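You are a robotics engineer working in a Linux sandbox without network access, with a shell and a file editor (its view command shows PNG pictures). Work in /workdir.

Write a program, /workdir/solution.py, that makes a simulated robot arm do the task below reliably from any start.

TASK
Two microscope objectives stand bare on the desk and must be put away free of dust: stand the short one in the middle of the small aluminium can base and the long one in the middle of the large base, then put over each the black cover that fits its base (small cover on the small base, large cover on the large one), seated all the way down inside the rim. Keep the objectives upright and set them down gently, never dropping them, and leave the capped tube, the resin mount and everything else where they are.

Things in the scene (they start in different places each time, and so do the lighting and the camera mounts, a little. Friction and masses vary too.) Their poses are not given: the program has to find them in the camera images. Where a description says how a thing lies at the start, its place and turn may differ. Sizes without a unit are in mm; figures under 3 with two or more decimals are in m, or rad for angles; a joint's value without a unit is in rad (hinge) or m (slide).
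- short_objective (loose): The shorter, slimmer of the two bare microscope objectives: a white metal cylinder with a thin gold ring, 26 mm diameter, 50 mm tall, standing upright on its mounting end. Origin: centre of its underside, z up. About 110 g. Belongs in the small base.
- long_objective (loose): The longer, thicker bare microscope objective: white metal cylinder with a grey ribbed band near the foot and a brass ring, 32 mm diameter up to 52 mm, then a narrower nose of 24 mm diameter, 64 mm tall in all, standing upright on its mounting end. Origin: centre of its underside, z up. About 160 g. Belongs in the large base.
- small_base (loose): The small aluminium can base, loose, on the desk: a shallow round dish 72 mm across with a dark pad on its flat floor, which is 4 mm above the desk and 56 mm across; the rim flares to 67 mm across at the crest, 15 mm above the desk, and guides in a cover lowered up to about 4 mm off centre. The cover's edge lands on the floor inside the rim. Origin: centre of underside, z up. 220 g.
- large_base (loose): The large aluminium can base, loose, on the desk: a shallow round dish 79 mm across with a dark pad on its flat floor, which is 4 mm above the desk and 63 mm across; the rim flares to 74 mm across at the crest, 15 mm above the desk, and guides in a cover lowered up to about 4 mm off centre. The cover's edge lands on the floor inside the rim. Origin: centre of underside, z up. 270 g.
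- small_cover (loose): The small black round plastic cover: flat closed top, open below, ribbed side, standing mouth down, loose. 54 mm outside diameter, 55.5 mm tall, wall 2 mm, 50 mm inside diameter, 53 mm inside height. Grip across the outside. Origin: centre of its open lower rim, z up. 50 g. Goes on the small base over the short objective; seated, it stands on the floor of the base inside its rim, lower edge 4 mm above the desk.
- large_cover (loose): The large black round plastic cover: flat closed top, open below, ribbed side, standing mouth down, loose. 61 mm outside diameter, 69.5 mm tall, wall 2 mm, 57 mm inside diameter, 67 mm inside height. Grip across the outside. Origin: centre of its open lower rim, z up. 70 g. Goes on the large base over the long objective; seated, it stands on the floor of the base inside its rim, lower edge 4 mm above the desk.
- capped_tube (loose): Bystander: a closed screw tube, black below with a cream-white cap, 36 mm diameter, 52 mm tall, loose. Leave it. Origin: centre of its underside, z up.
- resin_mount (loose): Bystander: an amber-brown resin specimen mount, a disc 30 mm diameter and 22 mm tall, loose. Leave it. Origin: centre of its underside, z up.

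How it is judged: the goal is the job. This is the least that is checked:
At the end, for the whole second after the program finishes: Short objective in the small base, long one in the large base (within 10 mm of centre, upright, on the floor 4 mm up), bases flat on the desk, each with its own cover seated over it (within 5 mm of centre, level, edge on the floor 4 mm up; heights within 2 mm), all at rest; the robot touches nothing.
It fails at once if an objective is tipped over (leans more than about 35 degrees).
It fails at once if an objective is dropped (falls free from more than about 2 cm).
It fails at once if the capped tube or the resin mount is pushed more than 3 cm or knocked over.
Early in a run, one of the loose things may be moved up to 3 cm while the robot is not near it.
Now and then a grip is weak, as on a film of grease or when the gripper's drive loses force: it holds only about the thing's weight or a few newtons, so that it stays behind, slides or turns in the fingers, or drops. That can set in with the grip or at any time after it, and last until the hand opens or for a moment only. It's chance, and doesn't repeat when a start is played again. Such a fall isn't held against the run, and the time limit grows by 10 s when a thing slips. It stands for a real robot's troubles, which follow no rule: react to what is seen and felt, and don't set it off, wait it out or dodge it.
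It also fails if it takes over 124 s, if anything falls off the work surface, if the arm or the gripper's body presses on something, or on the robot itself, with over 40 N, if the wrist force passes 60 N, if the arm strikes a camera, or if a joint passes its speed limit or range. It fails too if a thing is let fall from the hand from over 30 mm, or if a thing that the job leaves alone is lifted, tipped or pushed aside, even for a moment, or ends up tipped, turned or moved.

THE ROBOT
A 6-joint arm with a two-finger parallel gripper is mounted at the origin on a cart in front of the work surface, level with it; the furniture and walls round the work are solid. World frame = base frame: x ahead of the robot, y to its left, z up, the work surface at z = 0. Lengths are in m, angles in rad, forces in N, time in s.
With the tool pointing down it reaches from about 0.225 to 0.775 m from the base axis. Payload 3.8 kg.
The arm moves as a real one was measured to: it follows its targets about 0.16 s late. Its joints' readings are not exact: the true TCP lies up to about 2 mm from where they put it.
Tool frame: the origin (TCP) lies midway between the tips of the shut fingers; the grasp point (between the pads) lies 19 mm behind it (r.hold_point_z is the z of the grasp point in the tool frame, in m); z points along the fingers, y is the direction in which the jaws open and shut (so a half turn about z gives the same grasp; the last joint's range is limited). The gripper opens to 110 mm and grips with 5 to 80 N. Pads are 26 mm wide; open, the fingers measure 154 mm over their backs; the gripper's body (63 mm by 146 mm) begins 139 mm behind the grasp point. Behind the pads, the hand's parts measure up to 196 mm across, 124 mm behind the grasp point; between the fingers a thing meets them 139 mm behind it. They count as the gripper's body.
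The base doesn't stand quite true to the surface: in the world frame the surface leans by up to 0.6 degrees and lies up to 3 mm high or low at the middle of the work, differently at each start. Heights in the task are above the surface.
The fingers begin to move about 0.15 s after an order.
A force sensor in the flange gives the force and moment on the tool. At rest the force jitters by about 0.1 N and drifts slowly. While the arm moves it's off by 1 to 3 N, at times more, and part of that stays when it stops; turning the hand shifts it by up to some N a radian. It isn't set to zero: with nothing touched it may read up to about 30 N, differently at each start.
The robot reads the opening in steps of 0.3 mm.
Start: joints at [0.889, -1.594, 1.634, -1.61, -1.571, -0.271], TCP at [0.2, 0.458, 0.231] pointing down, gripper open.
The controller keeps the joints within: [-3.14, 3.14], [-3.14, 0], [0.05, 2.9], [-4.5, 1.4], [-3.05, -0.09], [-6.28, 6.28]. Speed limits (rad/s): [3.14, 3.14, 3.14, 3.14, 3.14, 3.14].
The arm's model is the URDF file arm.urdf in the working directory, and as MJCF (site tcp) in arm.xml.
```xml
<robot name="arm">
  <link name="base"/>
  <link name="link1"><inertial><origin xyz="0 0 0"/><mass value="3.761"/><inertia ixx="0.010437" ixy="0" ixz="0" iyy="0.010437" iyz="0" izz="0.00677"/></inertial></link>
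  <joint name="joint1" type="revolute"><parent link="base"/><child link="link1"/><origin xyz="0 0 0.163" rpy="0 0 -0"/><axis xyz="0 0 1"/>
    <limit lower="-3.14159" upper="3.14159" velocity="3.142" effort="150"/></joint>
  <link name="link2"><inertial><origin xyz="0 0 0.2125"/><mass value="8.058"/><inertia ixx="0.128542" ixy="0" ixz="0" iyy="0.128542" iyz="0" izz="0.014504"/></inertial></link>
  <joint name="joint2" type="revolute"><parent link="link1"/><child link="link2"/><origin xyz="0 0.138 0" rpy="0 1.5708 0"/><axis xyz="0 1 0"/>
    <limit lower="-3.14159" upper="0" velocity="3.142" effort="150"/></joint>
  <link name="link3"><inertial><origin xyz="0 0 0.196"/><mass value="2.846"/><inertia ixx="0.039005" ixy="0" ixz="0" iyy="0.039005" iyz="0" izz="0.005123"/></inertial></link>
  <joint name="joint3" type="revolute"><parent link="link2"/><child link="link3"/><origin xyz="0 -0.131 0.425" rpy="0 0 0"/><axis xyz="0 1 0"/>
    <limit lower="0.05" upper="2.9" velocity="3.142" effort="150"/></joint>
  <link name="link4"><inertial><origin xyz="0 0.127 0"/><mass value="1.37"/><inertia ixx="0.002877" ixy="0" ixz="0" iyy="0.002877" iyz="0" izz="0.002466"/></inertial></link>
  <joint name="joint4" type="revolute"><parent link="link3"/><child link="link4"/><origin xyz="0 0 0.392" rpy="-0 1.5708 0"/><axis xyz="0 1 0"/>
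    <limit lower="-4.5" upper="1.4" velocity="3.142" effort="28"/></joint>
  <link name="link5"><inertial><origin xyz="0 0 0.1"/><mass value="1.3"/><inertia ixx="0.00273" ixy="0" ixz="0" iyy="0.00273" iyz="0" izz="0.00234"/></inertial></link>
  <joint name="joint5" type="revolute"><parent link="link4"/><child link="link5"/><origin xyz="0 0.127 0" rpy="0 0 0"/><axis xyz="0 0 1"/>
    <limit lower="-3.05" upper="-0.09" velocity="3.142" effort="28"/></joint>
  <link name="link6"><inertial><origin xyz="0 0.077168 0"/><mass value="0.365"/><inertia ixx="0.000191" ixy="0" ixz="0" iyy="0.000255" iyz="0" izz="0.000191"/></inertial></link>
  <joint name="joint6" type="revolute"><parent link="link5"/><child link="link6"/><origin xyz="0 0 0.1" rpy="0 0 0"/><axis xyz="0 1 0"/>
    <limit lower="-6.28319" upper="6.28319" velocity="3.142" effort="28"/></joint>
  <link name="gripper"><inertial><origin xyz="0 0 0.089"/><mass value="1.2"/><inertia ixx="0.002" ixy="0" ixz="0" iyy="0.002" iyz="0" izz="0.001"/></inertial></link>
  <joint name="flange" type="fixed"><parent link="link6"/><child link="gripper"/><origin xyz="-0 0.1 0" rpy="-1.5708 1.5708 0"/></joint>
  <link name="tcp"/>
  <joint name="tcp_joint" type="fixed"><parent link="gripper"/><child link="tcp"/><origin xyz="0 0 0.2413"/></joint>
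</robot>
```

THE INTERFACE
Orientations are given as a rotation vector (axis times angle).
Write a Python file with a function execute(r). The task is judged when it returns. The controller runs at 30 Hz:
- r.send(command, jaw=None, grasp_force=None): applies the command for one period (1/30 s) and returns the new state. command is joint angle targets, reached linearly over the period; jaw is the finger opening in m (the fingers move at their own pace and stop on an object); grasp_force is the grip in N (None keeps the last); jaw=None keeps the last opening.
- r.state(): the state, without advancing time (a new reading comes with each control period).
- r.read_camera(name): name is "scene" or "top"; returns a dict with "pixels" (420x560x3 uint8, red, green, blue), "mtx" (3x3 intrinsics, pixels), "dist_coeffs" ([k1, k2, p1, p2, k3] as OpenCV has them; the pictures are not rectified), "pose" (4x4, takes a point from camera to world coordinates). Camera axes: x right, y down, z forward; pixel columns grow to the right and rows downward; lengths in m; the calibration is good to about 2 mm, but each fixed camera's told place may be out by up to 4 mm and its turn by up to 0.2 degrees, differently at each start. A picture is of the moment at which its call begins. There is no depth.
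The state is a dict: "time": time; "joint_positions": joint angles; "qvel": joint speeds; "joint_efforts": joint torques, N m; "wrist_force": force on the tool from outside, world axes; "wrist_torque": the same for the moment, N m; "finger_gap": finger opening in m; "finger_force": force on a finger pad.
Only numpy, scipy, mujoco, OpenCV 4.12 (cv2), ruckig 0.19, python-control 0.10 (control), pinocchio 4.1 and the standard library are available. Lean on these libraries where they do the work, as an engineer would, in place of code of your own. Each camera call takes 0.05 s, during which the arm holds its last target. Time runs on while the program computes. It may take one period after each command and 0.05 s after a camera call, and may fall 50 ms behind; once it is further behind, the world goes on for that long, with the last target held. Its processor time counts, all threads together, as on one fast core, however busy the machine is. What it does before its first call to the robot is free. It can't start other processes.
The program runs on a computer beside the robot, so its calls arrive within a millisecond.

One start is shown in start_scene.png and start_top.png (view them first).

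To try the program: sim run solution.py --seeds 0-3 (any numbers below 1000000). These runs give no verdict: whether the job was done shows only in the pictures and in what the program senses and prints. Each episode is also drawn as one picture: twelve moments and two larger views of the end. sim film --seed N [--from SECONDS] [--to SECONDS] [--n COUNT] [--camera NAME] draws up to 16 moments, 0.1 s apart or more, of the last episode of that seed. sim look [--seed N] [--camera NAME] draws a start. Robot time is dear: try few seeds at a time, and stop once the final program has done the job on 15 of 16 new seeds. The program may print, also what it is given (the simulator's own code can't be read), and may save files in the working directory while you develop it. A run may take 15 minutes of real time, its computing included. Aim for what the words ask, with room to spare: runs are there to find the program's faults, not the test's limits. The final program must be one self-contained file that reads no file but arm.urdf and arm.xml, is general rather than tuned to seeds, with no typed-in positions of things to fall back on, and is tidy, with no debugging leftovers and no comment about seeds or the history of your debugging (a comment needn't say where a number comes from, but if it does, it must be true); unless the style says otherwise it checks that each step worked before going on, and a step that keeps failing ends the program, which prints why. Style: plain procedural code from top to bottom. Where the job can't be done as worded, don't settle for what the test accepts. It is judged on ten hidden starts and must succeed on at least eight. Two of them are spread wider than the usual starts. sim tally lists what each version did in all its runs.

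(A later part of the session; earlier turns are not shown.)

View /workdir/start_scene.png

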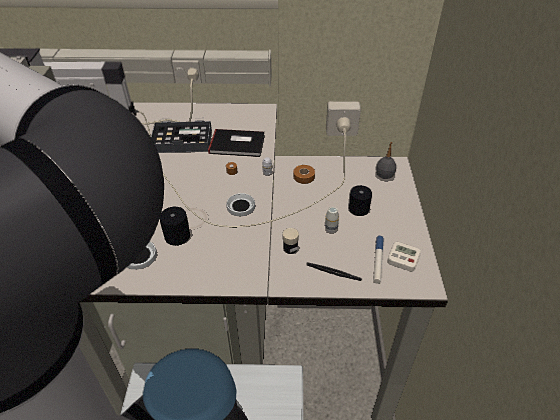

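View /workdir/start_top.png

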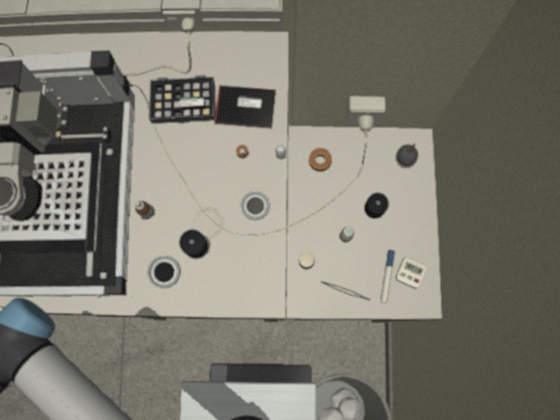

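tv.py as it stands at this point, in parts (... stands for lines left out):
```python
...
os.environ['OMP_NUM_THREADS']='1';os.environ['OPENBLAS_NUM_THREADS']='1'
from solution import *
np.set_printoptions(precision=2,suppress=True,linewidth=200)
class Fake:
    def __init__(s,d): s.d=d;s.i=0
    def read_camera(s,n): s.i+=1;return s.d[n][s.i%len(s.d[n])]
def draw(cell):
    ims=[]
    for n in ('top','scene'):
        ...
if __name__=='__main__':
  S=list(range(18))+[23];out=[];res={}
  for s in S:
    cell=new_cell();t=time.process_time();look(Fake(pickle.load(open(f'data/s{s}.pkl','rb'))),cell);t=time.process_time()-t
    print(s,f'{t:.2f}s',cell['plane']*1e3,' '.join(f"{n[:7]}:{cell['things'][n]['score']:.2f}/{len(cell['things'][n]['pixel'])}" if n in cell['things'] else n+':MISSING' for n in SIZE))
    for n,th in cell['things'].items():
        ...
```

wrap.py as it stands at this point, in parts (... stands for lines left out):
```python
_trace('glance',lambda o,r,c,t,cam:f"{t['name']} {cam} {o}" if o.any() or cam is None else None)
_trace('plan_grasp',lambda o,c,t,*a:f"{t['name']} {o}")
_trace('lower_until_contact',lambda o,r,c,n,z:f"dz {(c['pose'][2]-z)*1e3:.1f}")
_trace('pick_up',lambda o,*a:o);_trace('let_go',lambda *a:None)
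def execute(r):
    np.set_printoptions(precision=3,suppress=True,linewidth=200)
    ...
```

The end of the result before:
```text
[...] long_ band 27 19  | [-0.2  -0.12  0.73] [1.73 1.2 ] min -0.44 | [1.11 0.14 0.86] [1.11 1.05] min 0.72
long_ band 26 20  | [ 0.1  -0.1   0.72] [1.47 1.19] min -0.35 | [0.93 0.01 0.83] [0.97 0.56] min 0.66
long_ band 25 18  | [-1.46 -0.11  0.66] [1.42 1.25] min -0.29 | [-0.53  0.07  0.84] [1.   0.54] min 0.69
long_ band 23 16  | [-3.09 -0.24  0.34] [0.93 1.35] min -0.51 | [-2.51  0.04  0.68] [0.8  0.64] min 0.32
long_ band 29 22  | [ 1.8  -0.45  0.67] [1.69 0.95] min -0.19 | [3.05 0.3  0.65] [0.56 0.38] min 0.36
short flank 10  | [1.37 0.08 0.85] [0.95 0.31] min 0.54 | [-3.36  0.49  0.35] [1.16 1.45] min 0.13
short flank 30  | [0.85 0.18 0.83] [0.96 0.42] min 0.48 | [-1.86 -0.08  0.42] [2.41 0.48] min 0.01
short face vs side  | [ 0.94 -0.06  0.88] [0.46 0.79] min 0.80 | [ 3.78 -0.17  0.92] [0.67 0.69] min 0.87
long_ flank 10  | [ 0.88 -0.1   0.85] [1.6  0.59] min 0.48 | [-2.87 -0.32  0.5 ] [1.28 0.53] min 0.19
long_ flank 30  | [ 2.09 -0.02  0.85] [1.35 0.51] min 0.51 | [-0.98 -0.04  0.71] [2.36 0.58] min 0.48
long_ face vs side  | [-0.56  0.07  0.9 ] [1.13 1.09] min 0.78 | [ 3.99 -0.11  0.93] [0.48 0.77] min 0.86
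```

```bash
cd /workdir; cp solution.py old1.py; cat > solution.py <<'E'
"""Stand each microscope objective in its can base and seat the matching cover over it.

The arm parks out of view and both cameras locate the things. One thing is then carried to its
base and set down by feel, and the next look checks the result and decides the next step.
The told camera poses and the desk plane are refined from the things that both cameras see
and from where the hand really put the objectives.
"""
import itertools

import cv2
import mujoco
import numpy as np
import ruckig
from scipy import ndimage
from scipy.optimize import least_squares
from scipy.spatial.transform import Rotation

MM = 1e-3
PERIOD = 1 / 30

# name: (radius, height) in mm
SIZE = {
    "small_base": (36, 15), "large_base": (39.5, 15),
    "small_cover": (27, 55.5), "large_cover": (30.5, 69.5),
    "short_objective": (13, 50), "long_objective": (16, 64),
    "capped_tube": (18, 52),
}
BASES = ("small_base", "large_base")
COVERS = ("small_cover", "large_cover")
OBJECTIVES = ("short_objective", "long_objective")
BASE_OF = dict(zip(OBJECTIVES + COVERS, BASES + BASES))
FLOOR = 4 * MM  # floor of a base above the desk
INSIDE = 25 * MM  # things whose centres are closer than this stand in or over one another

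# The work area (x0, x1, y0, y1) and boxes (low and high corner) to keep the arm out of.
DESK = (0.31, 0.79, -0.46, 0.30)
FURNITURE = {
    "side_wall": ((-0.6, -0.6, -0.5), (1.2, -0.465, 1.5)),
    "back_wall": ((0.795, -0.6, -0.5), (1.2, -0.085, 1.5)),
    "wall_socket": ((0.745, -0.345, 0.06), (0.8, -0.24, 0.165)),
    "back_of_desk": ((0.79, -0.085, 0.0), (1.2, 0.303, 0.035)),
    "microscope_frame": ((0.35, 0.303, 0.0), (0.95, 0.9, 0.075)),
    "microscope_column": ((0.42, 0.40, 0.0), (0.95, 0.9, 0.5)),
    "microscope_back": ((0.81, 0.303, 0.0), (0.95, 0.9, 0.23)),
}
LOW_CLUTTER, TALL_CLUTTER = 0.03, 0.13  # heights allowed for unknown things on the desk
PARK = (0.17, 0.60, 0.24)  # grasp point at which the arm hides nothing from the cameras
TRAVEL_Z = 0.165  # height of the grasp point while the hand is empty

FINGER_WIDTH, FINGER_THICKNESS = 28 * MM, 22 * MM
GRIP_FORCE = 20.0
PAD_GIVE = 2.3 * MM  # the opening reads this much under the width of a gripped thing
OPENING = {"short_objective": 46 * MM, "long_objective": 52 * MM,
           "small_cover": 68 * MM, "large_cover": 75 * MM}
# Grasp point above a thing's origin: over its centre of mass, with the fingertips clear of a rim.
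GRIP_HEIGHT = {"short_objective": 38 * MM, "long_objective": 41 * MM,
               "small_cover": 41 * MM, "large_cover": 49 * MM}

# (speed, acceleration)
TRAVEL, RISE, CARRY, VERTICAL, CAREFUL = (0.6, 1.4), (0.25, 1.0), (0.22, 0.5), (0.12, 0.5), (0.035, 0.3)

MIN_SCORE = 0.36  # least rating at which a thing counts as seen
EARLY = 15.0  # after a look taken before this time, a loose thing may still be moved
MAX_TRIES = 5
TIME_LIMIT = 124.0


# ---------------------------------------------------------------- cameras

def grid(x0, x1, y0, y1, spacing):
    xs, ys = np.arange(x0, x1 + spacing / 2, spacing), np.arange(y0, y1 + spacing / 2, spacing)
    return np.stack(np.meshgrid(xs, ys, indexing="ij"), -1)


def places_around(xy, reach, spacing):
    return xy + grid(-reach, reach, -reach, reach, spacing).reshape(-1, 2)


def distance(a, b):
    return np.linalg.norm(a[..., :2] - b[..., :2], axis=-1)


def with_z(xy, z):
    return np.concatenate([xy, np.broadcast_to(z, xy.shape[:-1])[..., None]], -1)


def desk_z(cell, xy):
    height, slope_x, slope_y = cell["plane"]
    return (height + slope_x * (xy[..., 0] - (DESK[0] + DESK[1]) / 2)
            + slope_y * (xy[..., 1] - (DESK[2] + DESK[3]) / 2))


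def project(cam, points):
    """Pixels of world points, for a lens with radial distortion k1."""
    local = (points - cam["pos"]) @ cam["rot"]
    flat = local[..., :2] / local[..., 2:]
    r2 = flat[..., :1] ** 2 + flat[..., 1:] ** 2
    return flat * (1 + cam["k1"] * r2) * cam["focal"] + cam["centre"]


def sample(image, uv):
    """Bilinear image values at the pixel places uv[..., 2]."""
    flat = uv.reshape(-1, 2).astype(np.float32)
    padded = np.pad(flat, ((0, -len(flat) % 512), (0, 0))).reshape(-1, 512, 2)
    values = cv2.remap(image, padded, None, cv2.INTER_LINEAR, borderMode=cv2.BORDER_REPLICATE)
    return values.ravel()[:len(flat)].reshape(uv.shape[:-1])


def make_view(cell, camera, shots):
    """Brightness and blueness relative to the bare desk, from the mean of some pictures.

    Blueness tells the metal parts from the desk and hardly changes in a shadow.
    """
    if camera not in cell["told"]:
        pose, mtx = shots[0]["pose"], shots[0]["mtx"]
        cell["told"][camera] = cell["cams"][camera] = dict(
            pos=pose[:3, 3], rot=pose[:3, :3], focal=np.diag(mtx)[:2], centre=mtx[:2, 2],
            k1=shots[0]["dist_coeffs"][0])
    rgb = np.mean([shot["pixels"] for shot in shots], 0, dtype=np.float32)
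    rows, cols = rgb.shape[:2]
    uv = project(cell["cams"][camera], with_z(grid(*DESK, 0.012), 0.0)).reshape(-1, 2)
    uv = np.clip(uv.round().astype(int), 0, (cols - 1, rows - 1))

    def quadratic(pixels):
        u, v = np.moveaxis(np.clip(pixels, uv.min(0), uv.max(0)) / cols, -1, 0)
        return np.stack([np.ones_like(u), u, v, u * u, u * v, v * v], -1)

    colours, basis = rgb[uv[:, 1], uv[:, 0]], quadratic(uv)
    fit = np.median(colours, 0)
    for tolerance in (0.15, 0.06, 0.04):
        bare = np.abs(colours / fit - 1).max(1) < tolerance
        weights = np.linalg.lstsq(basis[bare], colours[bare], rcond=None)[0]
        fit = basis @ weights
    coarse = quadratic(grid(5, cols - 5, 5, rows - 5, 10).swapaxes(0, 1)) @ weights
    relative = rgb / cv2.resize(np.float32(coarse), (cols, rows))
    light = relative.mean(2)
    blue = (relative[..., 2] - relative[..., 0]) / (light + 0.2)
    return dict(light=light, blue=blue, metal=np.clip(blue, -0.1, 0.08) * (light > 0.3),
                orange=cv2.morphologyEx(np.float32(blue < -0.2), cv2.MORPH_OPEN, np.ones((3, 3))))


# ---------------------------------------------------------------- what the things look like
# A model is a list of cues (camera, channel, points where the channel is high, points where
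# it is low, usual contrast, weight). The points lie round the thing's origin, x towards the
# camera; the functions that make them take mm and degrees.

def arc(radius, z, start=0, stop=360, count=16):
    angle = np.radians(start + (stop - start) * (np.arange(count) + 0.5) / count)
    return np.c_[radius * np.cos(angle), radius * np.sin(angle), np.full(count, z)] * MM


def flanks(radius, low, high, count):
    return np.vstack([arc(radius, z, count=2) for z in np.linspace(low, high, count)])


def base_model(radius, pad):
    """The dark pad on the bright floor, and the rim."""
    def outline(d):
        return np.vstack([arc(radius + d, 15, 90, 270), arc(radius + d, 1, -90, 90)])

    return [("top", "light", arc(pad + 2.5, 4, count=24), arc(pad - 2.5, 4, count=24), 0.5, 2),
            ("top", "light", arc(pad + 4, 4), arc(radius - 3.5, 13), 0.3, 0.5),
            ("scene", "light", arc(pad + 2, 4, 60, 300, 24), arc(pad - 2, 4, 60, 300, 24), 0.6, 2),
            ("scene", "metal", outline(-2.5), outline(2.5), 0.06, 1)]


def covered_base_model(radius):
    """The near half of the rim, which a cover leaves to be seen."""
    def outline(d):
        return np.vstack([arc(radius + d, 1, -90, 90), flanks(radius + d, 3, 14, 4)])

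    return [("scene", "metal", outline(-2.5), outline(2.5), 0.06, 2),
            ("scene", "light", arc(radius - 1, 15, -100, 100), arc(radius, 10, -100, 100), 0.3, 1)]


def cover_model(radius, height):
    """The black outline and the pale dot in the middle of the top."""
    def outline(d):
        return np.vstack([arc(radius + d, height - 1, 90, 270, 10), flanks(radius + d, 20, height - 8, 4)])

    def with_foot(d):
        return np.vstack([outline(d), arc(radius + d, 0, -90, 90, 10)])

    dot, round_dot = arc(1.5, height, count=8), arc(7.5, height, count=8)
    return [("top", "light", with_foot(2.5), with_foot(-2.5), 0.6, 1),
            ("top", "light", dot, round_dot, 0.3, 1),
            ("scene", "light", outline(2.5), outline(-2.5), 0.6, 1),
            ("scene", "light", dot, round_dot, 0.3, 1)]


def band(radius, z):
    return arc(radius, z, -75, 75, 10)


def objective_model(radius, height, ring, face, top_shift, scene_shift):
    """The bright end face (which seems shifted towards a camera), the yellow ring and the flanks."""
    def face_edge(d, shift, span):
        return arc(face + d, height - 1, -span, span, 14) + (shift * MM, 0, 0)

    return [("top", "light", face_edge(-3, top_shift, 180), face_edge(3, top_shift, 180), 0.25, 1),
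            ("scene", "metal", np.vstack([band(radius, ring + 5), band(radius, ring - 5)]),
             np.vstack([band(radius, ring)] * 2), 0.1, 2),
            ("scene", "light", face_edge(-3, scene_shift, 110), face_edge(3, scene_shift, 110), 0.35, 1),
            ("scene", "light", flanks(radius + 2.5, 30, height - 14, 4),
             flanks(radius - 2.5, 30, height - 14, 4), 0.3, 0.5)]


def tube_model(radius, height):
    """The cream cap over the black body."""
    cap = arc(radius - 4, height, count=10)
    return [("top", "blue", arc(radius + 4, height), arc(radius - 4, height), 0.06, 1),
            ("top", "light", cap, arc(radius, 15, -40, 40, 10), 0.4, 1),
            ("scene", "light", cap, arc(radius, 25, -60, 60, 10), 0.7, 2),
            ("scene", "light", flanks(radius + 3, 8, 25, 4), flanks(radius - 3, 8, 25, 4), 0.6, 1),
            ("scene", "blue", arc(radius + 4, height, 70, 290, 10), cap, 0.06, 1)]


RIBBED_BAND = ("scene", "light", band(16, 26), band(16, 20), 0.12, 0.7)
MODEL = {
    "small_base": base_model(36, 21), "large_base": base_model(39.5, 24.5),
    "covered small_base": covered_base_model(36), "covered large_base": covered_base_model(39.5),
    "small_cover": cover_model(27, 55.5), "large_cover": cover_model(30.5, 69.5),
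    "short_objective": objective_model(13, 50, 25.5, 8.5, 3.7, 2.2),
    "long_objective": objective_model(16, 64, 43, 11, 1.3, -0.8) + [RIBBED_BAND],
    "capped_tube": tube_model(18, 52),
}


def cues_of(name, camera):
    return [cue for cue in MODEL[name] if cue[0] == camera]


def model_pixels(cell, camera, xy, z, points):
    """Where a camera sees the model points of a thing at xy, z above the desk."""
    cam = cell["cams"][camera]
    toward = cam["pos"][:2] - xy
    toward /= np.linalg.norm(toward, axis=-1, keepdims=True)
    c, s = toward[..., :1], toward[..., 1:]
    return project(cam, np.stack([xy[..., :1] + c * points[:, 0] - s * points[:, 1],
                                  xy[..., 1:] + s * points[:, 0] + c * points[:, 1],
                                  (desk_z(cell, xy) + z)[..., None] + points[:, 2]], -1))


def outline_mask(cell, views, camera, things, margin):
    """The pixels of a camera that the things fill, grown by a margin in mm."""
    mask = np.zeros_like(views[camera]["light"])
    for thing in things:
        radius, height = SIZE[thing["name"]]
        ends = np.vstack([arc(radius + margin, 0), arc(radius + margin, height)])
        uv = model_pixels(cell, camera, thing["xy"], thing["z"], ends)
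        cv2.fillConvexPoly(mask, cv2.convexHull(uv.round().astype(np.int32)), 1.0)
    return mask


def rate(cell, views, cues, xy, z, hidden=None, hidden_at=None):
    """How well the pictures show the cues at the places xy: about 0.7 if fully, 0 if not.

    Points on the mask `hidden` count as undecided; given `hidden_at`, the points that are
    hidden at that place count so at all places.
    """
    total = 0
    for camera, channel, high, low, contrast, weight in cues:
        points, count = np.vstack([high, low]), len(high)
        uv = model_pixels(cell, camera, xy, z, points)
        values = sample(views[camera][channel], uv)
        match = np.tanh((values[..., :count] - values[..., count:]) / contrast)
        if hidden is not None:
            if hidden_at is not None:
                uv = model_pixels(cell, camera, hidden_at, z, points)
            unseen = sample(hidden, uv) > 0
            match = np.where(unseen[..., :count] | unseen[..., count:], 0.3, match)
        total = total + weight * match.mean(-1)
    return total / sum(cue[-1] for cue in cues)


# ---------------------------------------------------------------- finding the things
# A thing is a dict: name, xy, z (of its origin above the desk), score, pixel (by camera).

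def candidates(cell, views, things, name, slack):
    """The likeliest places of a thing, best first. The cameras may disagree by the slack."""
    places, peaks = grid(DESK[0], DESK[1] - 0.02, DESK[2] + 0.015, DESK[3] - 0.01, 3 * MM), []
    plain = name in BASES + COVERS
    for camera in ("top",) if plain else ("top", "scene"):
        _, channel, high, low, *rest = cues_of(name, camera)[0]
        score = rate(cell, views, [(camera, channel, high[::2], low[::2], *rest)], places, 0.0)
        peak = score == ndimage.maximum_filter(score, 7)
        peaks += list(places[peak][np.argsort(-score[peak])[:6 if plain else 16]])
    bases = [things[base]["xy"] for base in BASES if base in things and name not in BASES]
    standing = [thing for thing in things.values() if thing["name"] not in BASES]
    hidden = outline_mask(cell, views, "scene", standing, 2)
    radius, height = SIZE[name]
    body = np.vstack([arc(radius - 3, height), arc(radius - 3, height / 2)])
    found = []
    for xy in peaks + bases:
        z = FLOOR if any(distance(xy, base) < INSIDE for base in bases) else 0.0
        near = places_around(xy, 7.5 * MM, 1.5 * MM)
        score = 0.35 * rate(cell, views, cues_of(name, "top"), near, z)
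        if slack:
            wide = places_around(near[score.argmax()], slack, 1.5 * MM)
            score += 0.65 * rate(cell, views, cues_of(name, "scene"), wide, z, hidden).max()
        else:
            score += 0.65 * rate(cell, views, cues_of(name, "scene"), near, z, hidden)
        xy = near[score.argmax()]
        orange = sample(views["top"]["orange"], model_pixels(cell, "top", xy, z, body)).mean()
        if all(distance(xy, other["xy"]) > INSIDE for other in standing):
            found.append(dict(name=name, xy=xy, z=z, score=score.max() - orange))
    return sorted(found, key=lambda thing: -thing["score"])


def find(cell, views, things, names, slack=0.0):
    """Give each name its own place, the best choice taken together; doubtful ones are left out."""
    options = [[c for c in candidates(cell, views, things, name, slack)[:8] if c["score"] > MIN_SCORE]
               + [None] for name in names]

    def worth(choice):
        chosen = [c for c in choice if c]
        if any(distance(a["xy"], b["xy"]) < INSIDE for a, b in itertools.combinations(chosen, 2)):
            return -1
        expected = [c for c in chosen if c["name"] in cell["things"]
                    and distance(c["xy"], cell["things"][c["name"]]["xy"]) < 12 * MM]
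        return sum(c["score"] for c in chosen) + 0.1 * len(expected)

    return {c["name"]: c for c in max(itertools.product(*options), key=worth) if c}


def mark_height(thing):
    """Height above the desk of the point of a thing that the cameras measure."""
    return FLOOR if thing["name"] in BASES else thing["z"] + SIZE[thing["name"]][1] * MM


def can_hide(other, thing, eye):
    if distance(other["xy"], thing["xy"]) < INSIDE:
        return thing["name"] in BASES and other["name"] in OBJECTIVES
    return other["name"] not in BASES and distance(other["xy"], eye) < distance(thing["xy"], eye)


def measure(cell, views, things, name, reach):
    """Note the pixel at which each camera sees a thing, to a fraction of a pixel."""
    thing = things[name]
    thing["pixel"] = {}
    for camera, cam in cell["cams"].items():
        cues = cues_of("covered " + name if thing.get("covered") else name, camera)
        if not cues:
            continue
        in_front = [other for other in things.values() if can_hide(other, thing, cam["pos"])]
        hidden = outline_mask(cell, views, camera, in_front, 3)
        xy = thing["xy"]
        for span, spacing in ((reach if camera == "scene" else 3 * MM, MM), (2.4 * MM, 0.3 * MM)):
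            near = places_around(xy, span, spacing)
            score = rate(cell, views, cues, near, thing["z"], hidden, xy)
            weight = np.maximum(score - score.max() + 0.15 * (score.max() - np.median(score)), 1e-12)
            xy = weight @ near / weight.sum()
        if score.max() > 0.3 and np.ptp(score) > 0.06:
            thing["pixel"][camera] = project(cam, with_z(xy, desk_z(cell, xy) + mark_height(thing)))


def pixel_misfit(cell, thing, xy, rise=0.0):
    """Misfit of a thing at xy with the pixels measured, in standard deviations."""
    point = with_z(xy, desk_z(cell, xy) + mark_height(thing) + rise)
    if thing["name"] in BASES + COVERS:
        noise = dict(top=0.15, scene=0.25)
    else:
        noise = dict(top=0.8 if thing["z"] else 0.45, scene=0.3)
    return np.ravel([(project(cell["cams"][camera], point) - uv) / noise[camera]
                     for camera, uv in thing["pixel"].items()])


def triangulate(cell, thing):
    if thing["pixel"]:
        thing["xy"] = least_squares(lambda xy: pixel_misfit(cell, thing, xy), thing["xy"],
                                    x_scale=MM, method="lm").x


def height_error(cell, thing):
    """How much higher than resting the two cameras see the thing; 0 if only one sees it."""
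    if len(thing["pixel"]) < 2:
        return 0.0
    return least_squares(lambda p: pixel_misfit(cell, thing, p[:2], p[2]), np.r_[thing["xy"], 0.0],
                         x_scale=MM, method="lm").x[2]


def offset_in_hand(cell, pose, xy, z):
    """A thing's origin from the grasp point: across the jaw axis, along it, and upwards."""
    dx, dy = xy - pose[:2]
    c, s = np.cos(pose[3]), np.sin(pose[3])
    return np.array([c * dy - s * dx, c * dx + s * dy, desk_z(cell, xy) + z - pose[2]])


def calibrate(cell):
    """Refine the camera poses and the desk plane from the landmarks and the carries so far.

    The fingers centre a thing between them, so a carried thing ends up exactly under the
    hand along the jaw axis; across that axis, and in height, it keeps its offset from the pick.
    """
    seen = cell["landmarks"] + [thing for carry in cell["carries"] for thing in carry["seen"]]
    # Standard deviations: place, turn and focal length of each camera, then the plane.
    spread = np.r_[np.tile([2.2 * MM] * 3 + [0.0018] * 3 + [0.002], 2), 2 * MM, 0.005, 0.005]

    def apply(x):
        errors = x[:len(spread)] * spread
        for (camera, told), e in zip(cell["told"].items(), errors[:14].reshape(2, 7)):
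            cell["cams"][camera] = dict(told, pos=told["pos"] + e[:3], focal=told["focal"] * (1 + e[6]),
                                        rot=cv2.Rodrigues(e[3:6])[0] @ told["rot"])
        cell["plane"] = errors[14:]
        return [thing["xy"] + d * MM for thing, d in zip(seen, x[len(spread):].reshape(-1, 2))]

    def misfit(x):
        places = apply(x)
        parts = [x[:len(spread)], x[len(spread):] / 30]
        parts += [pixel_misfit(cell, thing, xy) for thing, xy in zip(seen, places)]
        carried = places[len(cell["landmarks"]):]
        for carry, start, end in zip(cell["carries"], carried[::2], carried[1::2]):
            before, after = (offset_in_hand(cell, pose, xy, thing["z"]) for pose, xy, thing
                             in zip(carry["poses"], (start, end), carry["seen"]))
            parts.append((after - before * (1, 0, 1)) / (0.7 * MM))
        return np.concatenate(parts)

    start = np.zeros(len(spread) + 2 * len(seen))
    apply(least_squares(misfit, start, loss="soft_l1", f_scale=3.0, max_nfev=12, ftol=1e-3).x)


def learn_from_carry(cell):
    """Calibrate with the objective last set down, now that it has been seen in its base."""
    carry = cell.pop("last_carry", None)
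    after = cell["things"].get(carry["seen"][0]["name"]) if carry else None
    if after and distance(after["xy"], carry["poses"][1]) < 12 * MM:
        carry["seen"].append(dict(after))
        cell["carries"].append(carry)
        calibrate(cell)
        for thing in cell["things"].values():
            triangulate(cell, thing)


def find_clutter(cell, views, things):
    """Discs (x, y, radius, height) round whatever is dark or coloured and is no known thing."""
    top, scene = views["top"], views["scene"]
    black = np.median([np.median(sample(top["light"], model_pixels(
        cell, "top", things[name]["xy"], things[name]["z"], arc(15, SIZE[name][1]))))
        for name in COVERS if name in things] or [0.2])
    odd = (top["light"] < black + 0.28 * (1 - black)) | (np.abs(top["blue"]) > 0.17)
    odd &= outline_mask(cell, views, "top", things.values(), 6) == 0
    odd = cv2.morphologyEx(np.float32(odd), cv2.MORPH_OPEN, np.ones((3, 3)))
    places = grid(DESK[0], DESK[1] - 0.03, DESK[2] + 0.025, DESK[3] - 0.015, 2 * MM)
    labels, count = ndimage.label(sample(odd, project(cell["cams"]["top"], with_z(places, 0.025))) > 0.3)
    discs = []
    for label in range(1, count + 1):
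        centre, radius = cv2.minEnclosingCircle(np.float32(places[labels == label] / MM))
        centre = np.array(centre) * MM
        above = model_pixels(cell, "scene", centre, 0.0, arc(5, 58, count=8))
        if np.abs(sample(scene["light"], above) - 1).mean() > 0.2:
            discs.append((*centre, (radius + 8) * MM, TALL_CLUTTER))
        else:
            discs.append((*centre, (radius + 4) * MM, LOW_CLUTTER))
    return discs


def look(r, cell):
    """Find everything with both cameras; the arm must be parked."""
    for _ in range(3):  # again if anything moves meanwhile
        shots = [r.read_camera(camera) for camera in ("top", "scene", "scene", "top")]
        if cv2.blur(cv2.absdiff(shots[0]["pixels"], shots[3]["pixels"]), (3, 3)).max() < 30:
            break
    views = {"top": make_view(cell, "top", shots[::3]), "scene": make_view(cell, "scene", shots[1:3])}
    first = not cell["landmarks"]
    slack = 21 * MM if first else 0.0
    known_bases = {name: cell["things"][name] for name in BASES if name in cell["things"]}
    things = find(cell, views, known_bases, COVERS, slack)
    covered = {name: dict(base, covered=True) for name, base in known_bases.items()
               if any(distance(cover["xy"], base["xy"]) < INSIDE for cover in things.values())}
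    things.update(covered)
    things.update(find(cell, views, things, [name for name in BASES if name not in covered], slack))
    for reach in (slack, 7 * MM) if first else ():
        for name in things:
            measure(cell, views, things, name, reach)
        cell["landmarks"] = [dict(thing) for thing in things.values()]
        calibrate(cell)
    things.update(find(cell, views, things, ["capped_tube"]))
    things.update(find(cell, views, things, [name for name in OBJECTIVES if BASE_OF[name] not in covered]))
    for name, thing in things.items():
        measure(cell, views, things, name, 8 * MM if name in covered else 5 * MM)
        triangulate(cell, thing)
    cell.update(things=things, views=views, clutter=find_clutter(cell, views, things),
                look_time=r.state()["time"])
    learn_from_carry(cell)


def shift_since_look(cell, view, camera, thing):
    """How far a new view of one camera shows the thing to have moved since the last look."""
    cues = cues_of(thing["name"], camera)
    own, near = places_around(thing["xy"], 3 * MM, MM), places_around(thing["xy"], 36 * MM, 1.5 * MM)
    then = rate(cell, cell["views"], cues, own, thing["z"])
    still = rate(cell, {camera: view}, cues, own, thing["z"])
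    now = rate(cell, {camera: view}, cues, near, thing["z"])
    if now.max() > 0.7 * then.max() and now.max() > 1.1 * still.max():
        return near[now.argmax()] - own[then.argmax()]
    return np.zeros(2)


# ---------------------------------------------------------------- the arm
# A pose is (x, y, z of the grasp point, direction of the jaw axis, lean about the jaw axis).

def build_model(hold_point_z):
    """The arm, with capsules for its links and hand, among the furniture."""
    spec = mujoco.MjSpec.from_file("arm.xml")
    for body, start, end, radius in (
            ("link2", (0, 0, 0), (0, 0, 0.425), 0.06),
            ("link3", (0, 0, 0), (0, 0.13, 0), 0.06),
            ("link3", (0, 0, 0), (0, 0, 0.392), 0.045),
            ("link4", (0, -0.02, 0), (0, 0.127, 0), 0.045),
            ("link5", (0, 0, -0.02), (0, 0, 0.1), 0.045),
            ("link6", (0, -0.02, 0), (0, 0.1, 0), 0.045),
            ("gripper", (0, -0.06, 0.02), (0, 0.06, 0.02), 0.036),
            ("gripper", (0, -0.07, 0.075), (0, 0.07, 0.075), 0.036),
            ("gripper", (0, -0.044, 0.1), (0, -0.044, 0.23), 0.017),
            ("gripper", (0, 0, 0.1), (0, 0, 0.22), 0.02),
            ("gripper", (0, 0.044, 0.1), (0, 0.044, 0.23), 0.017)):
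        spec.body(body).add_geom(type=mujoco.mjtGeom.mjGEOM_CAPSULE, fromto=start + end,
                                 size=(radius, 0, 0), group=1)
    spec.body("gripper").add_site(name="grasp", pos=spec.site("tcp").pos + (0, 0, hold_point_z))
    for name, corners in FURNITURE.items():
        low, high = np.array(corners)
        spec.worldbody.add_geom(name=name, type=mujoco.mjtGeom.mjGEOM_BOX,
                                pos=(low + high) / 2, size=(high - low) / 2)
    return spec.compile()


def grasp_site(cell, q):
    cell["data"].qpos = q
    mujoco.mj_kinematics(cell["model"], cell["data"])
    return cell["data"].site("grasp")


def solve_joints(cell, pose, q):
    """Joint angles for a pose, by Newton steps from q; None if it is out of reach."""
    model, data = cell["model"], cell["data"]
    goal = Rotation.from_euler("ZXY", (pose[3] + np.pi / 2, np.pi, pose[4])).as_matrix()
    jacobian, q = np.zeros((6, 6)), np.array(q)
    for _ in range(40):
        site = grasp_site(cell, q)
        error = np.r_[pose[:3] - site.xpos, cv2.Rodrigues(goal @ site.xmat.reshape(3, 3).T)[0].ravel()]
        if np.abs(error).max() < 2e-5:
            return q if q[2] > 0.15 else None
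        mujoco.mj_comPos(model, data)
        mujoco.mj_jacSite(model, data, jacobian[:3], jacobian[3:], site.id)
        change = np.linalg.solve(jacobian, error)
        q += change * min(1.0, 0.4 / np.abs(change).max())
    return None


def pose_model(cell, pose):
    """Put the arm's model in a pose; False if it is out of reach."""
    bearing = np.arctan2(pose[1], pose[0]) - 0.25
    guess = (bearing, -1.3, 1.6, -1.87, -np.pi / 2, np.pi / 2 + bearing - pose[3])
    return solve_joints(cell, pose, guess) is not None


def room_to_furniture(cell, pose):
    if not pose_model(cell, pose):
        return -0.1
    model, data = cell["model"], cell["data"]
    return min(mujoco.mj_geomDistance(model, data, fixed, moving, 0.06, None)
               for fixed in range(len(FURNITURE)) for moving in range(len(FURNITURE), model.ngeom))


def in_view(cell, pose, thing, camera):
    """Whether a camera that saw the thing at the last look still sees it past the arm."""
    if camera not in thing["pixel"] or not pose_model(cell, pose):
        return False
    eye = cell["cams"][camera]["pos"]
    rim = arc(SIZE[thing["name"]][0] + 12, mark_height(thing) / MM, count=10) + (*thing["xy"], 0)
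    arm_only, hit = np.array([0, 1, 0, 0, 0, 0], np.uint8), np.zeros(1, np.int32)
    return all(mujoco.mj_ray(cell["model"], cell["data"], point, eye - point, arm_only, 1, -1, hit) < 0
               for point in rim)


def step(r, cell, pose, **grip):
    """Command a pose for one period."""
    q = solve_joints(cell, pose, cell["q"])
    if q is None:
        raise RuntimeError(f"the pose {np.round(pose, 3)} is out of reach")
    cell.update(q=q, pose=np.array(pose))
    return r.send(q, **grip)


def wait(r, cell, seconds):
    """Hold still; returns the states seen."""
    return [step(r, cell, cell["pose"]) for _ in range(round(seconds / PERIOD))]


def follow(r, cell, path, limits, stop_if=None):
    """Move smoothly along a row of poses; False if stop_if(state) cut the move short."""
    if len(path) < 2:
        return True
    # Turns count as lengths, which bounds the speed of the wrist joints.
    turns = np.c_[0.33 * (path[:, 3] - np.arctan2(path[:, 1], path[:, 0])), 0.5 * path[:, 4]]
    lengths = np.maximum(np.linalg.norm(np.diff(path[:, :3], axis=0), axis=1),
                         np.abs(np.diff(turns, axis=0)).max(1))
    along = np.r_[0, np.cumsum(lengths + 1e-9)]
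    speed, acceleration = limits
    timer, order, out = ruckig.Ruckig(1, PERIOD), ruckig.InputParameter(1), ruckig.OutputParameter(1)
    order.current_position, order.target_position = [0.0], [along[-1]]
    order.max_velocity, order.max_acceleration, order.max_jerk = [speed], [acceleration], [8 * acceleration]
    complete = True
    while True:
        result = timer.update(order, out)
        out.pass_to_input(order)
        state = step(r, cell, [np.interp(out.new_position[0], along, column) for column in path.T])
        if result != ruckig.Result.Working:
            return complete
        if complete and stop_if and stop_if(state):
            order.control_interface = ruckig.ControlInterface.Velocity
            order.max_acceleration, order.max_jerk = [2 * acceleration], [40 * acceleration]
            complete = False


def move_to_height(r, cell, z, limits, stop_if=None):
    goal = cell["pose"].copy()
    goal[2] = z
    return follow(r, cell, np.array([cell["pose"], goal]), limits, stop_if)


# ---------------------------------------------------------------- planning

def curve(start, end, controls, count=60):
    """Poses on a cubic Bezier curve; the hand turns on the middle part of it."""
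    t = np.linspace(0, 1, count)[:, None]
    turn = np.clip((t - 0.15) / 0.7, 0, 1)
    path = start + (end - start) * turn * turn * (3 - 2 * turn)
    path[:, :2] = ((1 - t) ** 3 * start[:2] + 3 * t * (1 - t) ** 2 * controls[0]
                   + 3 * t * t * (1 - t) * controls[1] + t ** 3 * end[:2])
    return path


def path_from_park(parked, pose):
    """Round the corner of the microscope to above a pose, over everything on the desk."""
    end = np.r_[pose[:2], max(pose[2], TRAVEL_Z), pose[3:]]
    return curve(parked, end, [(0.26, 0.28), (0.7 * pose[0] + 0.12, 0.5 * pose[1] + 0.08)])


def obstacles(cell, without, margin=0.0):
    """Discs (x, y, radius, height) for all on the desk but the things named."""
    known = [(*thing["xy"], SIZE[name][0] * MM + margin, thing["z"] + SIZE[name][1] * MM)
             for name, thing in cell["things"].items() if name not in without]
    return np.array(known + cell["clutter"])


def room_for_fingers(discs, pose, opening):
    """Least distance from the open fingers to what stands higher than their tips."""
    discs = discs[discs[:, 3] > 0.017]
    dx, dy = (discs[:, :2] - pose[:2]).T
    c, s = np.cos(pose[3]), np.sin(pose[3])
    along = np.abs(np.abs(c * dx + s * dy) - (opening + FINGER_THICKNESS) / 2) - FINGER_THICKNESS / 2
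    sway = np.maximum(discs[:, 3] - pose[2], 0.02) * abs(pose[4])
    across = np.abs(c * dy - s * dx) - FINGER_WIDTH / 2 - sway
    return (np.hypot(np.maximum(along, 0), np.maximum(across, 0)) - discs[:, 2]).min(initial=1.0)


def plan_grasp(cell, name):
    """Pick and place poses that leave the most room round the hand and the arm, and that room.

    The hand leans only where the wrist would be close to the wall. It leans alike at both
    ends, so the thing stays upright.
    """
    thing, base = cell["things"][name], cell["things"][BASE_OF[name]]
    discs = obstacles(cell, [name] + [o for o in OBJECTIVES if BASE_OF[o] == base["name"]])
    best = (np.inf,)
    for lean in np.radians((0, 8, -8, 16, -16)):
        if best[0] < 10 * abs(lean):
            break
        ends = []
        for xy, z, yaws in ((thing["xy"], thing["z"], range(0, 180, 10)), (base["xy"], FLOOR, range(-90, 270, 10))):
            poses = [np.r_[xy, desk_z(cell, xy) + z + GRIP_HEIGHT[name], np.radians(yaw), lean] for yaw in yaws]
            fingers = np.array([room_for_fingers(discs, pose, OPENING[name]) for pose in poses])
            arm = np.array([room_to_furniture(cell, pose) for pose in poses])
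            cost = 20 * np.exp(-fingers / (7 * MM)) + np.exp(-fingers / (25 * MM)) + 60 * np.exp(-arm / (6 * MM))
            ends.append(list(zip(cost, poses, np.minimum(fingers, arm))))
        for (pick_cost, pick, pick_room), (place_cost, place, place_room) in itertools.product(*ends):
            cost = pick_cost + place_cost + 10 * abs(lean) + 0.8 * (place[3] - pick[3]) ** 2
            if name in OBJECTIVES:  # a jaw direction not used yet tells most about the cameras
                cost += sum(np.cos(place[3] - carry["poses"][1][3]) ** 2 for carry in cell["carries"])
            if cost < best[0]:
                best = (cost, pick, place, min(pick_room, place_room))
    _, pick, place, room = best
    # Half a turn of the hand gives the same grasp: take the form nearest to the present pose.
    turns = round((np.clip(cell["pose"][3], 0.7, np.pi - 0.7) - pick[3]) / np.pi)
    for pose in (pick, place):
        pose[3:] = pose[3] + turns * np.pi, pose[4] * (-1) ** turns
    return pick, place, room


def plan_carry(cell, name, start, end):
    """A low route on which the thing clears everything even if it has slid to the fingertips."""
    discs = obstacles(cell, [name], 30 * MM if cell["look_time"] < EARLY else 0.0)
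    radius, height = np.array(SIZE[name]) * MM
    span = end[:2] - start[:2]
    side = np.array([-span[1], span[0]]) / max(np.linalg.norm(span), 0.15)
    low, high = np.min([start[:2], end[:2], (0.39, -0.33)], 0), np.max([start[:2], end[:2], (0.69, 0.22)], 0)
    options = []
    for bows in itertools.product(np.linspace(-0.18, 0.18, 9), repeat=2):
        path = curve(start, end, [np.clip(start[:2] + span * share + side * bow, low, high)
                                  for share, bow in zip((1 / 3, 2 / 3), bows)])
        gap = distance(path[:, None], discs) - discs[:, 2] - radius
        tips = np.select([gap < 8 * MM, gap < 35 * MM], [discs[:, 3] + height, discs[:, 3] + 5 * MM])
        tips = np.maximum(tips.max(1), SIZE[BASES[0]][1] * MM + height) + 5 * MM
        lengths = distance(path[1:], path[:-1])
        along = np.r_[0, np.cumsum(lengths)]
        apart = np.abs(along[:, None] - along)
        ramped = (tips - 0.6 * np.maximum(apart - 25 * MM, 0)).max(1)
        blur = np.exp(-0.5 * (apart / (14 * MM)) ** 2)
        path[:, 2] = desk_z(cell, path) + blur @ ramped / blur.sum(1) + cell["tip_length"]
        hazard = 1 + 60 * (ramped - height - 20 * MM) + 2 * np.exp(-gap.min(1).clip(0) / 0.02)
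        options.append((lengths @ hazard[1:], path))
    best = (-np.inf,)
    for _, path in sorted(options, key=lambda option: option[0])[:30]:
        room = min(room_to_furniture(cell, pose) for pose in path[4:-4:5])
        if room > best[0]:
            best = (room, path)
        if room > 10 * MM:
            break
    if best[0] < -5 * MM:
        raise RuntimeError(f"there is no clear route for the {name}")
    return best[1]


def split_at_view(cell, path, thing):
    """The path up to the last pose at which a camera sees the thing, that camera, and the rest."""
    for i in range(len(path) - 1, -1, -2):
        for camera in cell["cams"]:
            if in_view(cell, path[i], thing, camera):
                return path[:i + 1], camera, path[i:]
    return path, None, path[-1:]


def plan_carry_with_view(cell, name, pick, place):
    """The route to the base, split where the base can be checked; by a detour if need be."""
    base = cell["things"][BASE_OF[name]]
    direct = split_at_view(cell, plan_carry(cell, name, pick, place), base)
    if direct[1] or distance(pick, place) < INSIDE:
        return direct
    discs = obstacles(cell, [name])
    spots = places_around(place[:2], 0.2, 0.025)
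    for xy in spots[np.argsort(distance(spots, pick) + distance(spots, place))]:
        pose = np.r_[xy, 0.12, place[3:]]
        if (0.37 < xy[0] < 0.72 and (distance(discs, xy) - discs[:, 2]).min() > SIZE[name][0] * MM
                and room_to_furniture(cell, pose) > 15 * MM):
            for camera in cell["cams"]:
                if in_view(cell, pose, base, camera):
                    return plan_carry(cell, name, pick, pose), camera, plan_carry(cell, name, pose, place)
    return direct


# ---------------------------------------------------------------- picking and placing

def park(r, cell):
    """Rise from wherever the hand is and go out of both cameras' view."""
    if cell["pose"][2] < TRAVEL_Z:
        move_to_height(r, cell, TRAVEL_Z, RISE)
    parked = np.r_[PARK, cell["pose"][3], 0.0]
    if cell["pose"][1] > DESK[3] + 0.1:
        follow(r, cell, np.array([cell["pose"], parked]), TRAVEL)
    else:
        follow(r, cell, path_from_park(parked, cell["pose"])[::-1], TRAVEL)
    wait(r, cell, 0.15)


def glance(r, cell, camera):
    wait(r, cell, 0.2)
    return make_view(cell, camera, [r.read_camera(camera)])


def resting_force(r, cell, seconds):
    """The upward force that the sensor reads with nothing touched."""
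    return np.mean([state["wrist_force"][2] for state in wait(r, cell, seconds)[-4:]])


def has_lost(name, state):
    """Whether the fingers are closer than any part of the thing would let them be."""
    return state["finger_gap"] < 2 * SIZE[name][0] * MM - 13.5 * MM


def let_go(r, cell, name):
    """Open the fingers slowly, just wide enough to leave the thing."""
    for jaw in np.linspace(r.state()["finger_gap"] - MM, OPENING[name], 10):
        step(r, cell, cell["pose"], jaw=jaw)
    for _ in range(30):
        if step(r, cell, cell["pose"])["finger_gap"] > OPENING[name] - 2 * MM:
            return
    raise RuntimeError(f"the fingers do not open from the {name}")


def approach(r, cell, name, pick, room):
    """Bring the open fingers round the thing; returns what went wrong, if anything."""
    thing = cell["things"][name]
    step(r, cell, cell["pose"], jaw=OPENING[name], grasp_force=GRIP_FORCE)
    path, camera, rest = split_at_view(cell, path_from_park(cell["pose"], pick), thing)
    follow(r, cell, path, TRAVEL)
    if camera and not cell.pop("looked_twice", False):
        view = glance(r, cell, camera)
        for other in cell["things"].values():
            if (distance(other["xy"], pick) < 0.11 and other["name"] not in BASES
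                    and in_view(cell, cell["pose"], other, camera)
                    and shift_since_look(cell, view, camera, other).any()):
                cell["looked_twice"] = True
                return f"the {other['name']} is no longer where it was seen"
    follow(r, cell, rest, TRAVEL)
    free = resting_force(r, cell, 0.2)
    if not move_to_height(r, cell, pick[2], VERTICAL if room > 5 * MM else CAREFUL,
                          lambda state: state["wrist_force"][2] - free > 8.0):
        return "the fingers met something on the way down"
    return None


def grip(r, cell, name):
    """Close the fingers gently, anew if the grip is weak; returns what went wrong, if anything."""
    width = 2 * SIZE[name][0] * MM
    for _ in range(3):
        for jaw in np.arange(OPENING[name], width - 17 * MM, -1.5 * MM):
            step(r, cell, cell["pose"], jaw=jaw)
        state = wait(r, cell, 0.3)[-1]
        if abs(state["finger_gap"] + PAD_GIVE - width) > 3 * MM:
            let_go(r, cell, name)
            return f"the fingers closed to {state['finger_gap'] / MM:.1f} mm"
        if state["finger_force"] > 0.75 * GRIP_FORCE:
            return None
        print(f"{name}: the grip is weak ({state['finger_force']:.1f} N)")
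        let_go(r, cell, name)
    return "the grip stays weak"


def carry_along(r, cell, name, route):
    """Lift the thing to the start of the route and follow it; False if it is lost."""
    def lost(state):
        return has_lost(name, state)

    if abs(route[0, 2] - cell["pose"][2]) > 0.1 * MM:
        if not move_to_height(r, cell, route[0, 2], VERTICAL, lost) or lost(wait(r, cell, 0.25)[-1]):
            return False
    return follow(r, cell, route, CARRY, lost)


def lower_until_contact(r, cell, name, z_expected):
    """Go down, slowly at the end, until something bears the thing or it must be down."""
    slow_zone, force = (12 * MM, 7.0) if name in COVERS else (4 * MM, 4.0)
    free = resting_force(r, cell, 0.3)
    pose, speed = cell["pose"].copy(), 0.0
    while pose[2] > z_expected - 5 * MM:
        speed = min(speed + 0.3 * PERIOD, 0.045, 0.007 + 5 * max(pose[2] - z_expected - slow_zone, 0))
        pose[2] -= speed * PERIOD
        state = step(r, cell, pose)
        if state["wrist_force"][2] - free > force or has_lost(name, state):
            pose[2] = grasp_site(cell, state["joint_positions"]).xpos[2]
            step(r, cell, pose)
            break
    wait(r, cell, 0.2)


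def put_in_base(r, cell, name, pick, place):
    """Carry the gripped thing to its base and set it down; returns what went wrong, if anything."""
    thing, base = cell["things"][name], cell["things"][BASE_OF[name]]
    route, camera, rest = plan_carry_with_view(cell, name, pick, place)
    if not carry_along(r, cell, name, route):
        return "it slipped from the fingers"
    if camera:
        shift = shift_since_look(cell, glance(r, cell, camera), camera, base)
        if shift.any():
            base["xy"] = base["xy"] + shift
            place[:2] += shift
            rest = plan_carry(cell, name, cell["pose"], place)
    if not carry_along(r, cell, name, rest):
        return "it slipped from the fingers"
    lower_until_contact(r, cell, name, place[2])
    if has_lost(name, r.state()):
        return "it slipped from the fingers over the base"

    # An early touch means that the thing has slid in the fingers, or that it is not over the
    # floor of the base. The latter is likely if it is too early for a slide or the base was hidden.
    early = cell["pose"][2] - place[2]
    longest_slide = SIZE[name][1] * MM - GRIP_HEIGHT[name] + cell["tip_length"]
    if early > longest_slide or (early > 6 * MM and not camera and distance(pick, place) > INSIDE):
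        if carry_along(r, cell, name, plan_carry(cell, name, place, pick)):
            lower_until_contact(r, cell, name, pick[2])
            let_go(r, cell, name)
        return f"it touched something {early / MM:.0f} mm too high and was taken back"
    if name in OBJECTIVES and abs(early) < 4.5 * MM:
        cell["last_carry"] = dict(poses=(pick, cell["pose"].copy()), seen=[dict(thing)])
    let_go(r, cell, name)
    thing["xy"] = place[:2]
    return None


# ---------------------------------------------------------------- the job

def offset_from_base(cell, name):
    things = cell["things"]
    if name not in things or BASE_OF[name] not in things:
        return np.inf
    return distance(things[name]["xy"], things[BASE_OF[name]]["xy"])


def still_to_do(cell, tries):
    """The objectives that are not in the middle of their bases, else the covers not seated."""
    things = cell["things"]
    # An objective that is only a little off is centred again just once, and if time allows.
    has_time = cell["look_time"] < TIME_LIMIT - 20 * (1 + sum(
        offset_from_base(cell, name) > INSIDE and not things.get(BASE_OF[name], {}).get("covered")
        for name in BASE_OF))
    objectives = [name for name in OBJECTIVES if not things.get(BASE_OF[name], {}).get("covered")
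                  and offset_from_base(cell, name) > (4.5 if has_time and tries[name] < 2 else 7) * MM]
    return objectives or [name for name in COVERS if offset_from_base(cell, name) > 3.5 * MM
                          or abs(height_error(cell, things[name])) > 2.5 * MM]


def new_cell(r):
    """All that is known about the arm, the cameras and the things."""
    model = build_model(r.hold_point_z)
    cell = dict(model=model, data=mujoco.MjData(model), tip_length=-r.hold_point_z, told={}, cams={},
                plane=np.zeros(3), things={}, landmarks=[], carries=[], q=r.state()["joint_positions"])
    site = grasp_site(cell, cell["q"])
    cell["pose"] = np.r_[site.xpos, np.arctan2(site.xmat[4], site.xmat[1]), 0.0]
    return cell


def put_all_away(r, cell):
    tries = dict.fromkeys(BASE_OF, 0)
    blind_looks = 0
    while True:
        park(r, cell)
        look(r, cell)
        to_do = still_to_do(cell, tries)
        if not to_do:
            return
        plans = {name: plan_grasp(cell, name) for name in to_do
                 if name in cell["things"] and BASE_OF[name] in cell["things"]}
        if not plans:
            blind_looks += 1
            if blind_looks == 3:
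                raise RuntimeError(f"the {' and the '.join(to_do)} or a base cannot be seen standing upright")
            continue

        # A cramped thing waits, since moving the other one may make room for it.
        name = max(plans, key=lambda name: min(plans[name][2], 10 * MM))
        pick, place, room = plans[name]
        if room < -8 * MM:
            raise RuntimeError(f"there is no room for the hand at the {name} or its base")
        if tries[name] == MAX_TRIES:
            raise RuntimeError(f"the {name} is not in place after {MAX_TRIES} tries")
        trouble = approach(r, cell, name, pick, room)
        tries[name] += "looked_twice" not in cell
        trouble = trouble or grip(r, cell, name) or put_in_base(r, cell, name, pick, place)
        if trouble:
            print(f"{name}: {trouble}")


def execute(r):
    cell = new_cell(r)
    try:
        put_all_away(r, cell)
    except RuntimeError as reason:
        print(f"Stopped: {reason}.")
    else:
        print("Both objectives are in their bases and covered.")
E
python3 - <<'E'
t=open('tv.py').read()
t=t.replace("class Fake:\n","class Fake:\n    hold_point_z=-.0189\n    def state(s): return dict(time=2.,joint_positions=np.array([0.889, -1.594, 1.634, -1.61, -1.571, -0.271]))\n")
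t=t.replace("def draw(","_nc=new_cell\ndef new_cell(): return _nc(Fake(None))\ndef draw(")
open('tv.py','w').write(t)
w=open('wrap.py').read()
import re
w=re.sub(r"_trace\('glance'.*\n","_trace('shift_since_look',lambda o,c,v,cam,t:f\"{t['name']} {cam} {o}\" if o.any() else None)\n_trace('plan_carry_with_view',lambda o,c,n,a,b:f\"{n} {a} {b} {o[1]} {len(o[0])}+{len(o[2])}\")\n",w)
w=re.sub(r"_trace\('plan_grasp'.*\n","_trace('approach',lambda o,r,c,n,p,room:f'room {room*1e3:.0f}' if room<.012 else None)\n",w)
w=w.replace("_trace('pick_up',lambda o,*a:o);","")
w=w.replace("        k=int(","        ff=[(round(l[2]['time'],1),round(l[2]['finger_force'],1)) for a,l,b in zip(w.log,w.log[2:],w.log[5:]) if a[2]['finger_force']>19 and 0<l[2]['finger_force']<15 and 0<b[2]['finger_force']<15 and abs(l[2]['finger_gap']-b[2]['finger_gap'])<.002]\n        if ff: print('WEAK',ff)\n        k=int(")
open('wrap.py','w').write(w)
E
cat > tm.py <<'E'
from tv import *
import glob
# margin between true and best false score, all stored looks
M={}
def chk(cell,lab):
    v=cell['views'];T=cell['things'];row=''
    for n in OBJECTIVES:
        base={k:t for k,t in T.items() if k not in OBJECTIVES}
        if T[BASE_OF[n]].get('covered'):continue
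        C=candidates(cell,v,base,n,0.);o=T.get(OBJECTIVES[1-OBJECTIVES.index(n)])
        if n not in T: print(lab,n,'MISSING');continue
        oth=max([c['score'] for c in C if o and distance(c['xy'],o['xy'])<.025]+[0]);fl=[c for c in C if all(distance(c['xy'],T[k]['xy'])>.025 for k in OBJECTIVES if k in T)][0]
        M.setdefault(n,[]).append((T[n]['score'],oth,fl['score']))
        if fl['score']>.36 or T[n]['score']<.46: print(lab,n,M[n][-1],fl['xy'])
for s in list(range(18))+[23]:
    cell=new_cell();look(Fake(pickle.load(open(f'data/s{s}.pkl','rb'))),cell);chk(cell,f's{s}')
for f in sorted(glob.glob('data/run*.pkl')):
    d=pickle.load(open(f,'rb'));T=[t for t,n in d['ev'] if n=='look'];cell=new_cell()
    for i,tt in enumerate(T):
        look(Fake({n:[x for t,m,x in d['shots'] if m==n and t<=tt][-2:] for n in('top','scene')}),cell);chk(cell,f'{f}:{i}')
for n in M: print(n,np.percentile(M[n],[0,5,50,95,100],axis=0).T)
E
python3 tm.py
```

```text
s0 short_objective (np.float32(0.6789124), np.float32(0.52383566), np.float32(0.37692922)) [0.49 0.13]
s0 long_objective (np.float32(0.7267237), np.float32(0.24943748), np.float32(0.36262608)) [0.5  0.11]
s1 short_objective (np.float32(0.6985343), np.float32(0.5866506), np.float32(0.3641501)) [ 0.39 -0.38]
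s3 short_objective (np.float32(0.73725605), np.float32(0.3648026), np.float32(0.39111617)) [0.59 0.28]
s4 short_objective (np.float32(0.6822125), np.float32(0.40307865), np.float32(0.38401917)) [0.59 0.28]
s5 short_objective (np.float32(0.65825915), np.float32(0.35889658), np.float32(0.40758434)) [0.59 0.28]
s7 short_objective (np.float32(0.6095348), np.float32(0.39949316), np.float32(0.38518363)) [0.59 0.28]
s11 short_objective (np.float32(0.7447295), np.float32(0.5702145), np.float32(0.38165513)) [ 0.38 -0.39]
s13 short_objective (np.float32(0.7732412), np.float32(0.49779), np.float32(0.38249823)) [0.59 0.28]
s14 short_objective (np.float32(0.7050266), np.float32(0.4912083), np.float32(0.3738866)) [0.4  0.04]
s15 short_objective (np.float32(0.64783096), np.float32(0.44678533), np.float32(0.4321372)) [0.59 0.28]
s16 short_objective (np.float32(0.70599985), np.float32(0.4319929), np.float32(0.4060371)) [0.59 0.28]
data/run0.pkl:0 short_objective (np.float32(0.6798499), np.float32(0.5190693), np.float32(0.37800264)) [0.49 0.13]
data/run0.pkl:0 long_objective (np.float32(0.7298428), np.float32(0.24704988), np.float32(0.36021155)) [0.5  0.11]
data/run0.pkl:1 short_objective (np.float32(0.70026904), np.float32(0.51022524), np.float32(0.37902117)) [0.49 0.13]
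data/run0.pkl:1 long_objective (np.float32(0.72902143), np.float32(0.27796412), np.float32(0.36251554)) [0.5  0.11]
data/run0.pkl:2 short_objective (np.float32(0.6711744), np.float32(0.51777333), np.float32(0.378164)) [0.49 0.13]
data/run1.pkl:0 short_objective (np.float32(0.7064994), np.float32(0.5918334), np.float32(0.36174056)) [0.59 0.28]
data/run1.pkl:0 long_objective (np.float32(0.79436636), np.float32(0.24202642), np.float32(0.3614664)) [ 0.45 -0.1 ]
data/run1.pkl:1 short_objective (np.float32(0.64855874), np.float32(0.5817048), np.float32(0.38357633)) [ 0.39 -0.38]
data/run1.pkl:2 short_objective (np.float32(0.64999086), np.float32(0.62618136), np.float32(0.38643533)) [ 0.39 -0.38]
data/run2.pkl:2 short_objective (np.float32(0.63490486), np.float32(0.60244083), np.float32(0.3776385)) [0.57 0.04]
data/run3.pkl:0 short_objective (np.float32(0.7304714), np.float32(0.3614574), np.float32(0.3807971)) [0.59 0.28]
data/run3.pkl:1 short_objective (np.float32(0.69722426), np.float32(0.36982176), np.float32(0.3771639)) [0.59 0.28]
data/run3.pkl:2 short_objective (np.float32(0.69891226), np.float32(0.5243583), np.float32(0.3824136)) [0.59 0.28]
data/run4.pkl:0 short_objective (np.float32(0.6695943), np.float32(0.40227872), np.float32(0.38569388)) [0.58 0.28]
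data/run4.pkl:1 short_objective (np.float32(0.6384174), np.float32(0.38855025), np.float32(0.3774703)) [0.59 0.28]
data/run5.pkl:0 short_objective (np.float32(0.66698617), np.float32(0.38766184), np.float32(0.40153193)) [0.59 0.28]
data/run5.pkl:1 short_objective (np.float32(0.6526977), np.float32(0.36050463), np.float32(0.42571676)) [ 0.77 -0.  ]
data/run5.pkl:1 long_objective (np.float32(0.61447555), np.float32(0.21158919), np.float32(0.3845997)) [0.76 0.  ]
data/run5.pkl:2 short_objective (np.float32(0.6543162), np.float32(0.38490546), np.float32(0.4254689)) [ 0.77 -0.  ]
data/run5.pkl:2 long_objective (np.float32(0.6210143), np.float32(0.19362907), np.float32(0.38531578)) [0.76 0.  ]
data/run5.pkl:3 short_objective (np.float32(0.6480385), np.float32(0.36004665), np.float32(0.42744824)) [ 0.77 -0.  ]
data/run5.pkl:3 long_objective (np.float32(0.613799), np.float32(0.52615035), np.float32(0.38784274)) [0.76 0.  ]
data/run5.pkl:4 short_objective (np.float32(0.6489824), np.float32(0.5648641), np.float32(0.42499584)) [ 0.77 -0.  ]
data/run5.pkl:4 long_objective (np.float32(0.66487676), np.float32(0.5176709), np.float32(0.39028522)) [0.76 0.  ]
data/run7.pkl:0 short_objective (np.float32(0.61658484), np.float32(0.38596147), np.float32(0.36879858)) [0.59 0.28]
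data/run7.pkl:1 short_objective (np.float32(0.7170747), np.float32(0.39566854), np.float32(0.4037295)) [ 0.67 -0.39]
data/run7.pkl:1 long_objective (np.float32(0.57713705), np.float32(0.4671268), np.float32(0.38002115)) [ 0.66 -0.38]
data/run7.pkl:2 short_objective (np.float32(0.7148813), np.float32(0.43280628), np.float32(0.40025204)) [ 0.67 -0.38]
data/run7.pkl:2 long_objective (np.float32(0.6690393), np.float32(0.45359635), np.float32(0.3817845)) [ 0.66 -0.39]
data/run7.pkl:3 long_objective (np.float32(0.65457493), 0, np.float32(0.38240814)) [ 0.66 -0.39]
short_objective [[0.61 0.63 0.68 0.74 0.77]
 [0.36 0.36 0.48 0.59 0.63]
 [0.3  0.31 0.38 0.43 0.43]]
long_objective [[0.49 0.57 0.66 0.79 0.8 ]
 [0.   0.   0.22 0.52 0.55]
 [0.23 0.24 0.28 0.38 0.39]]
```

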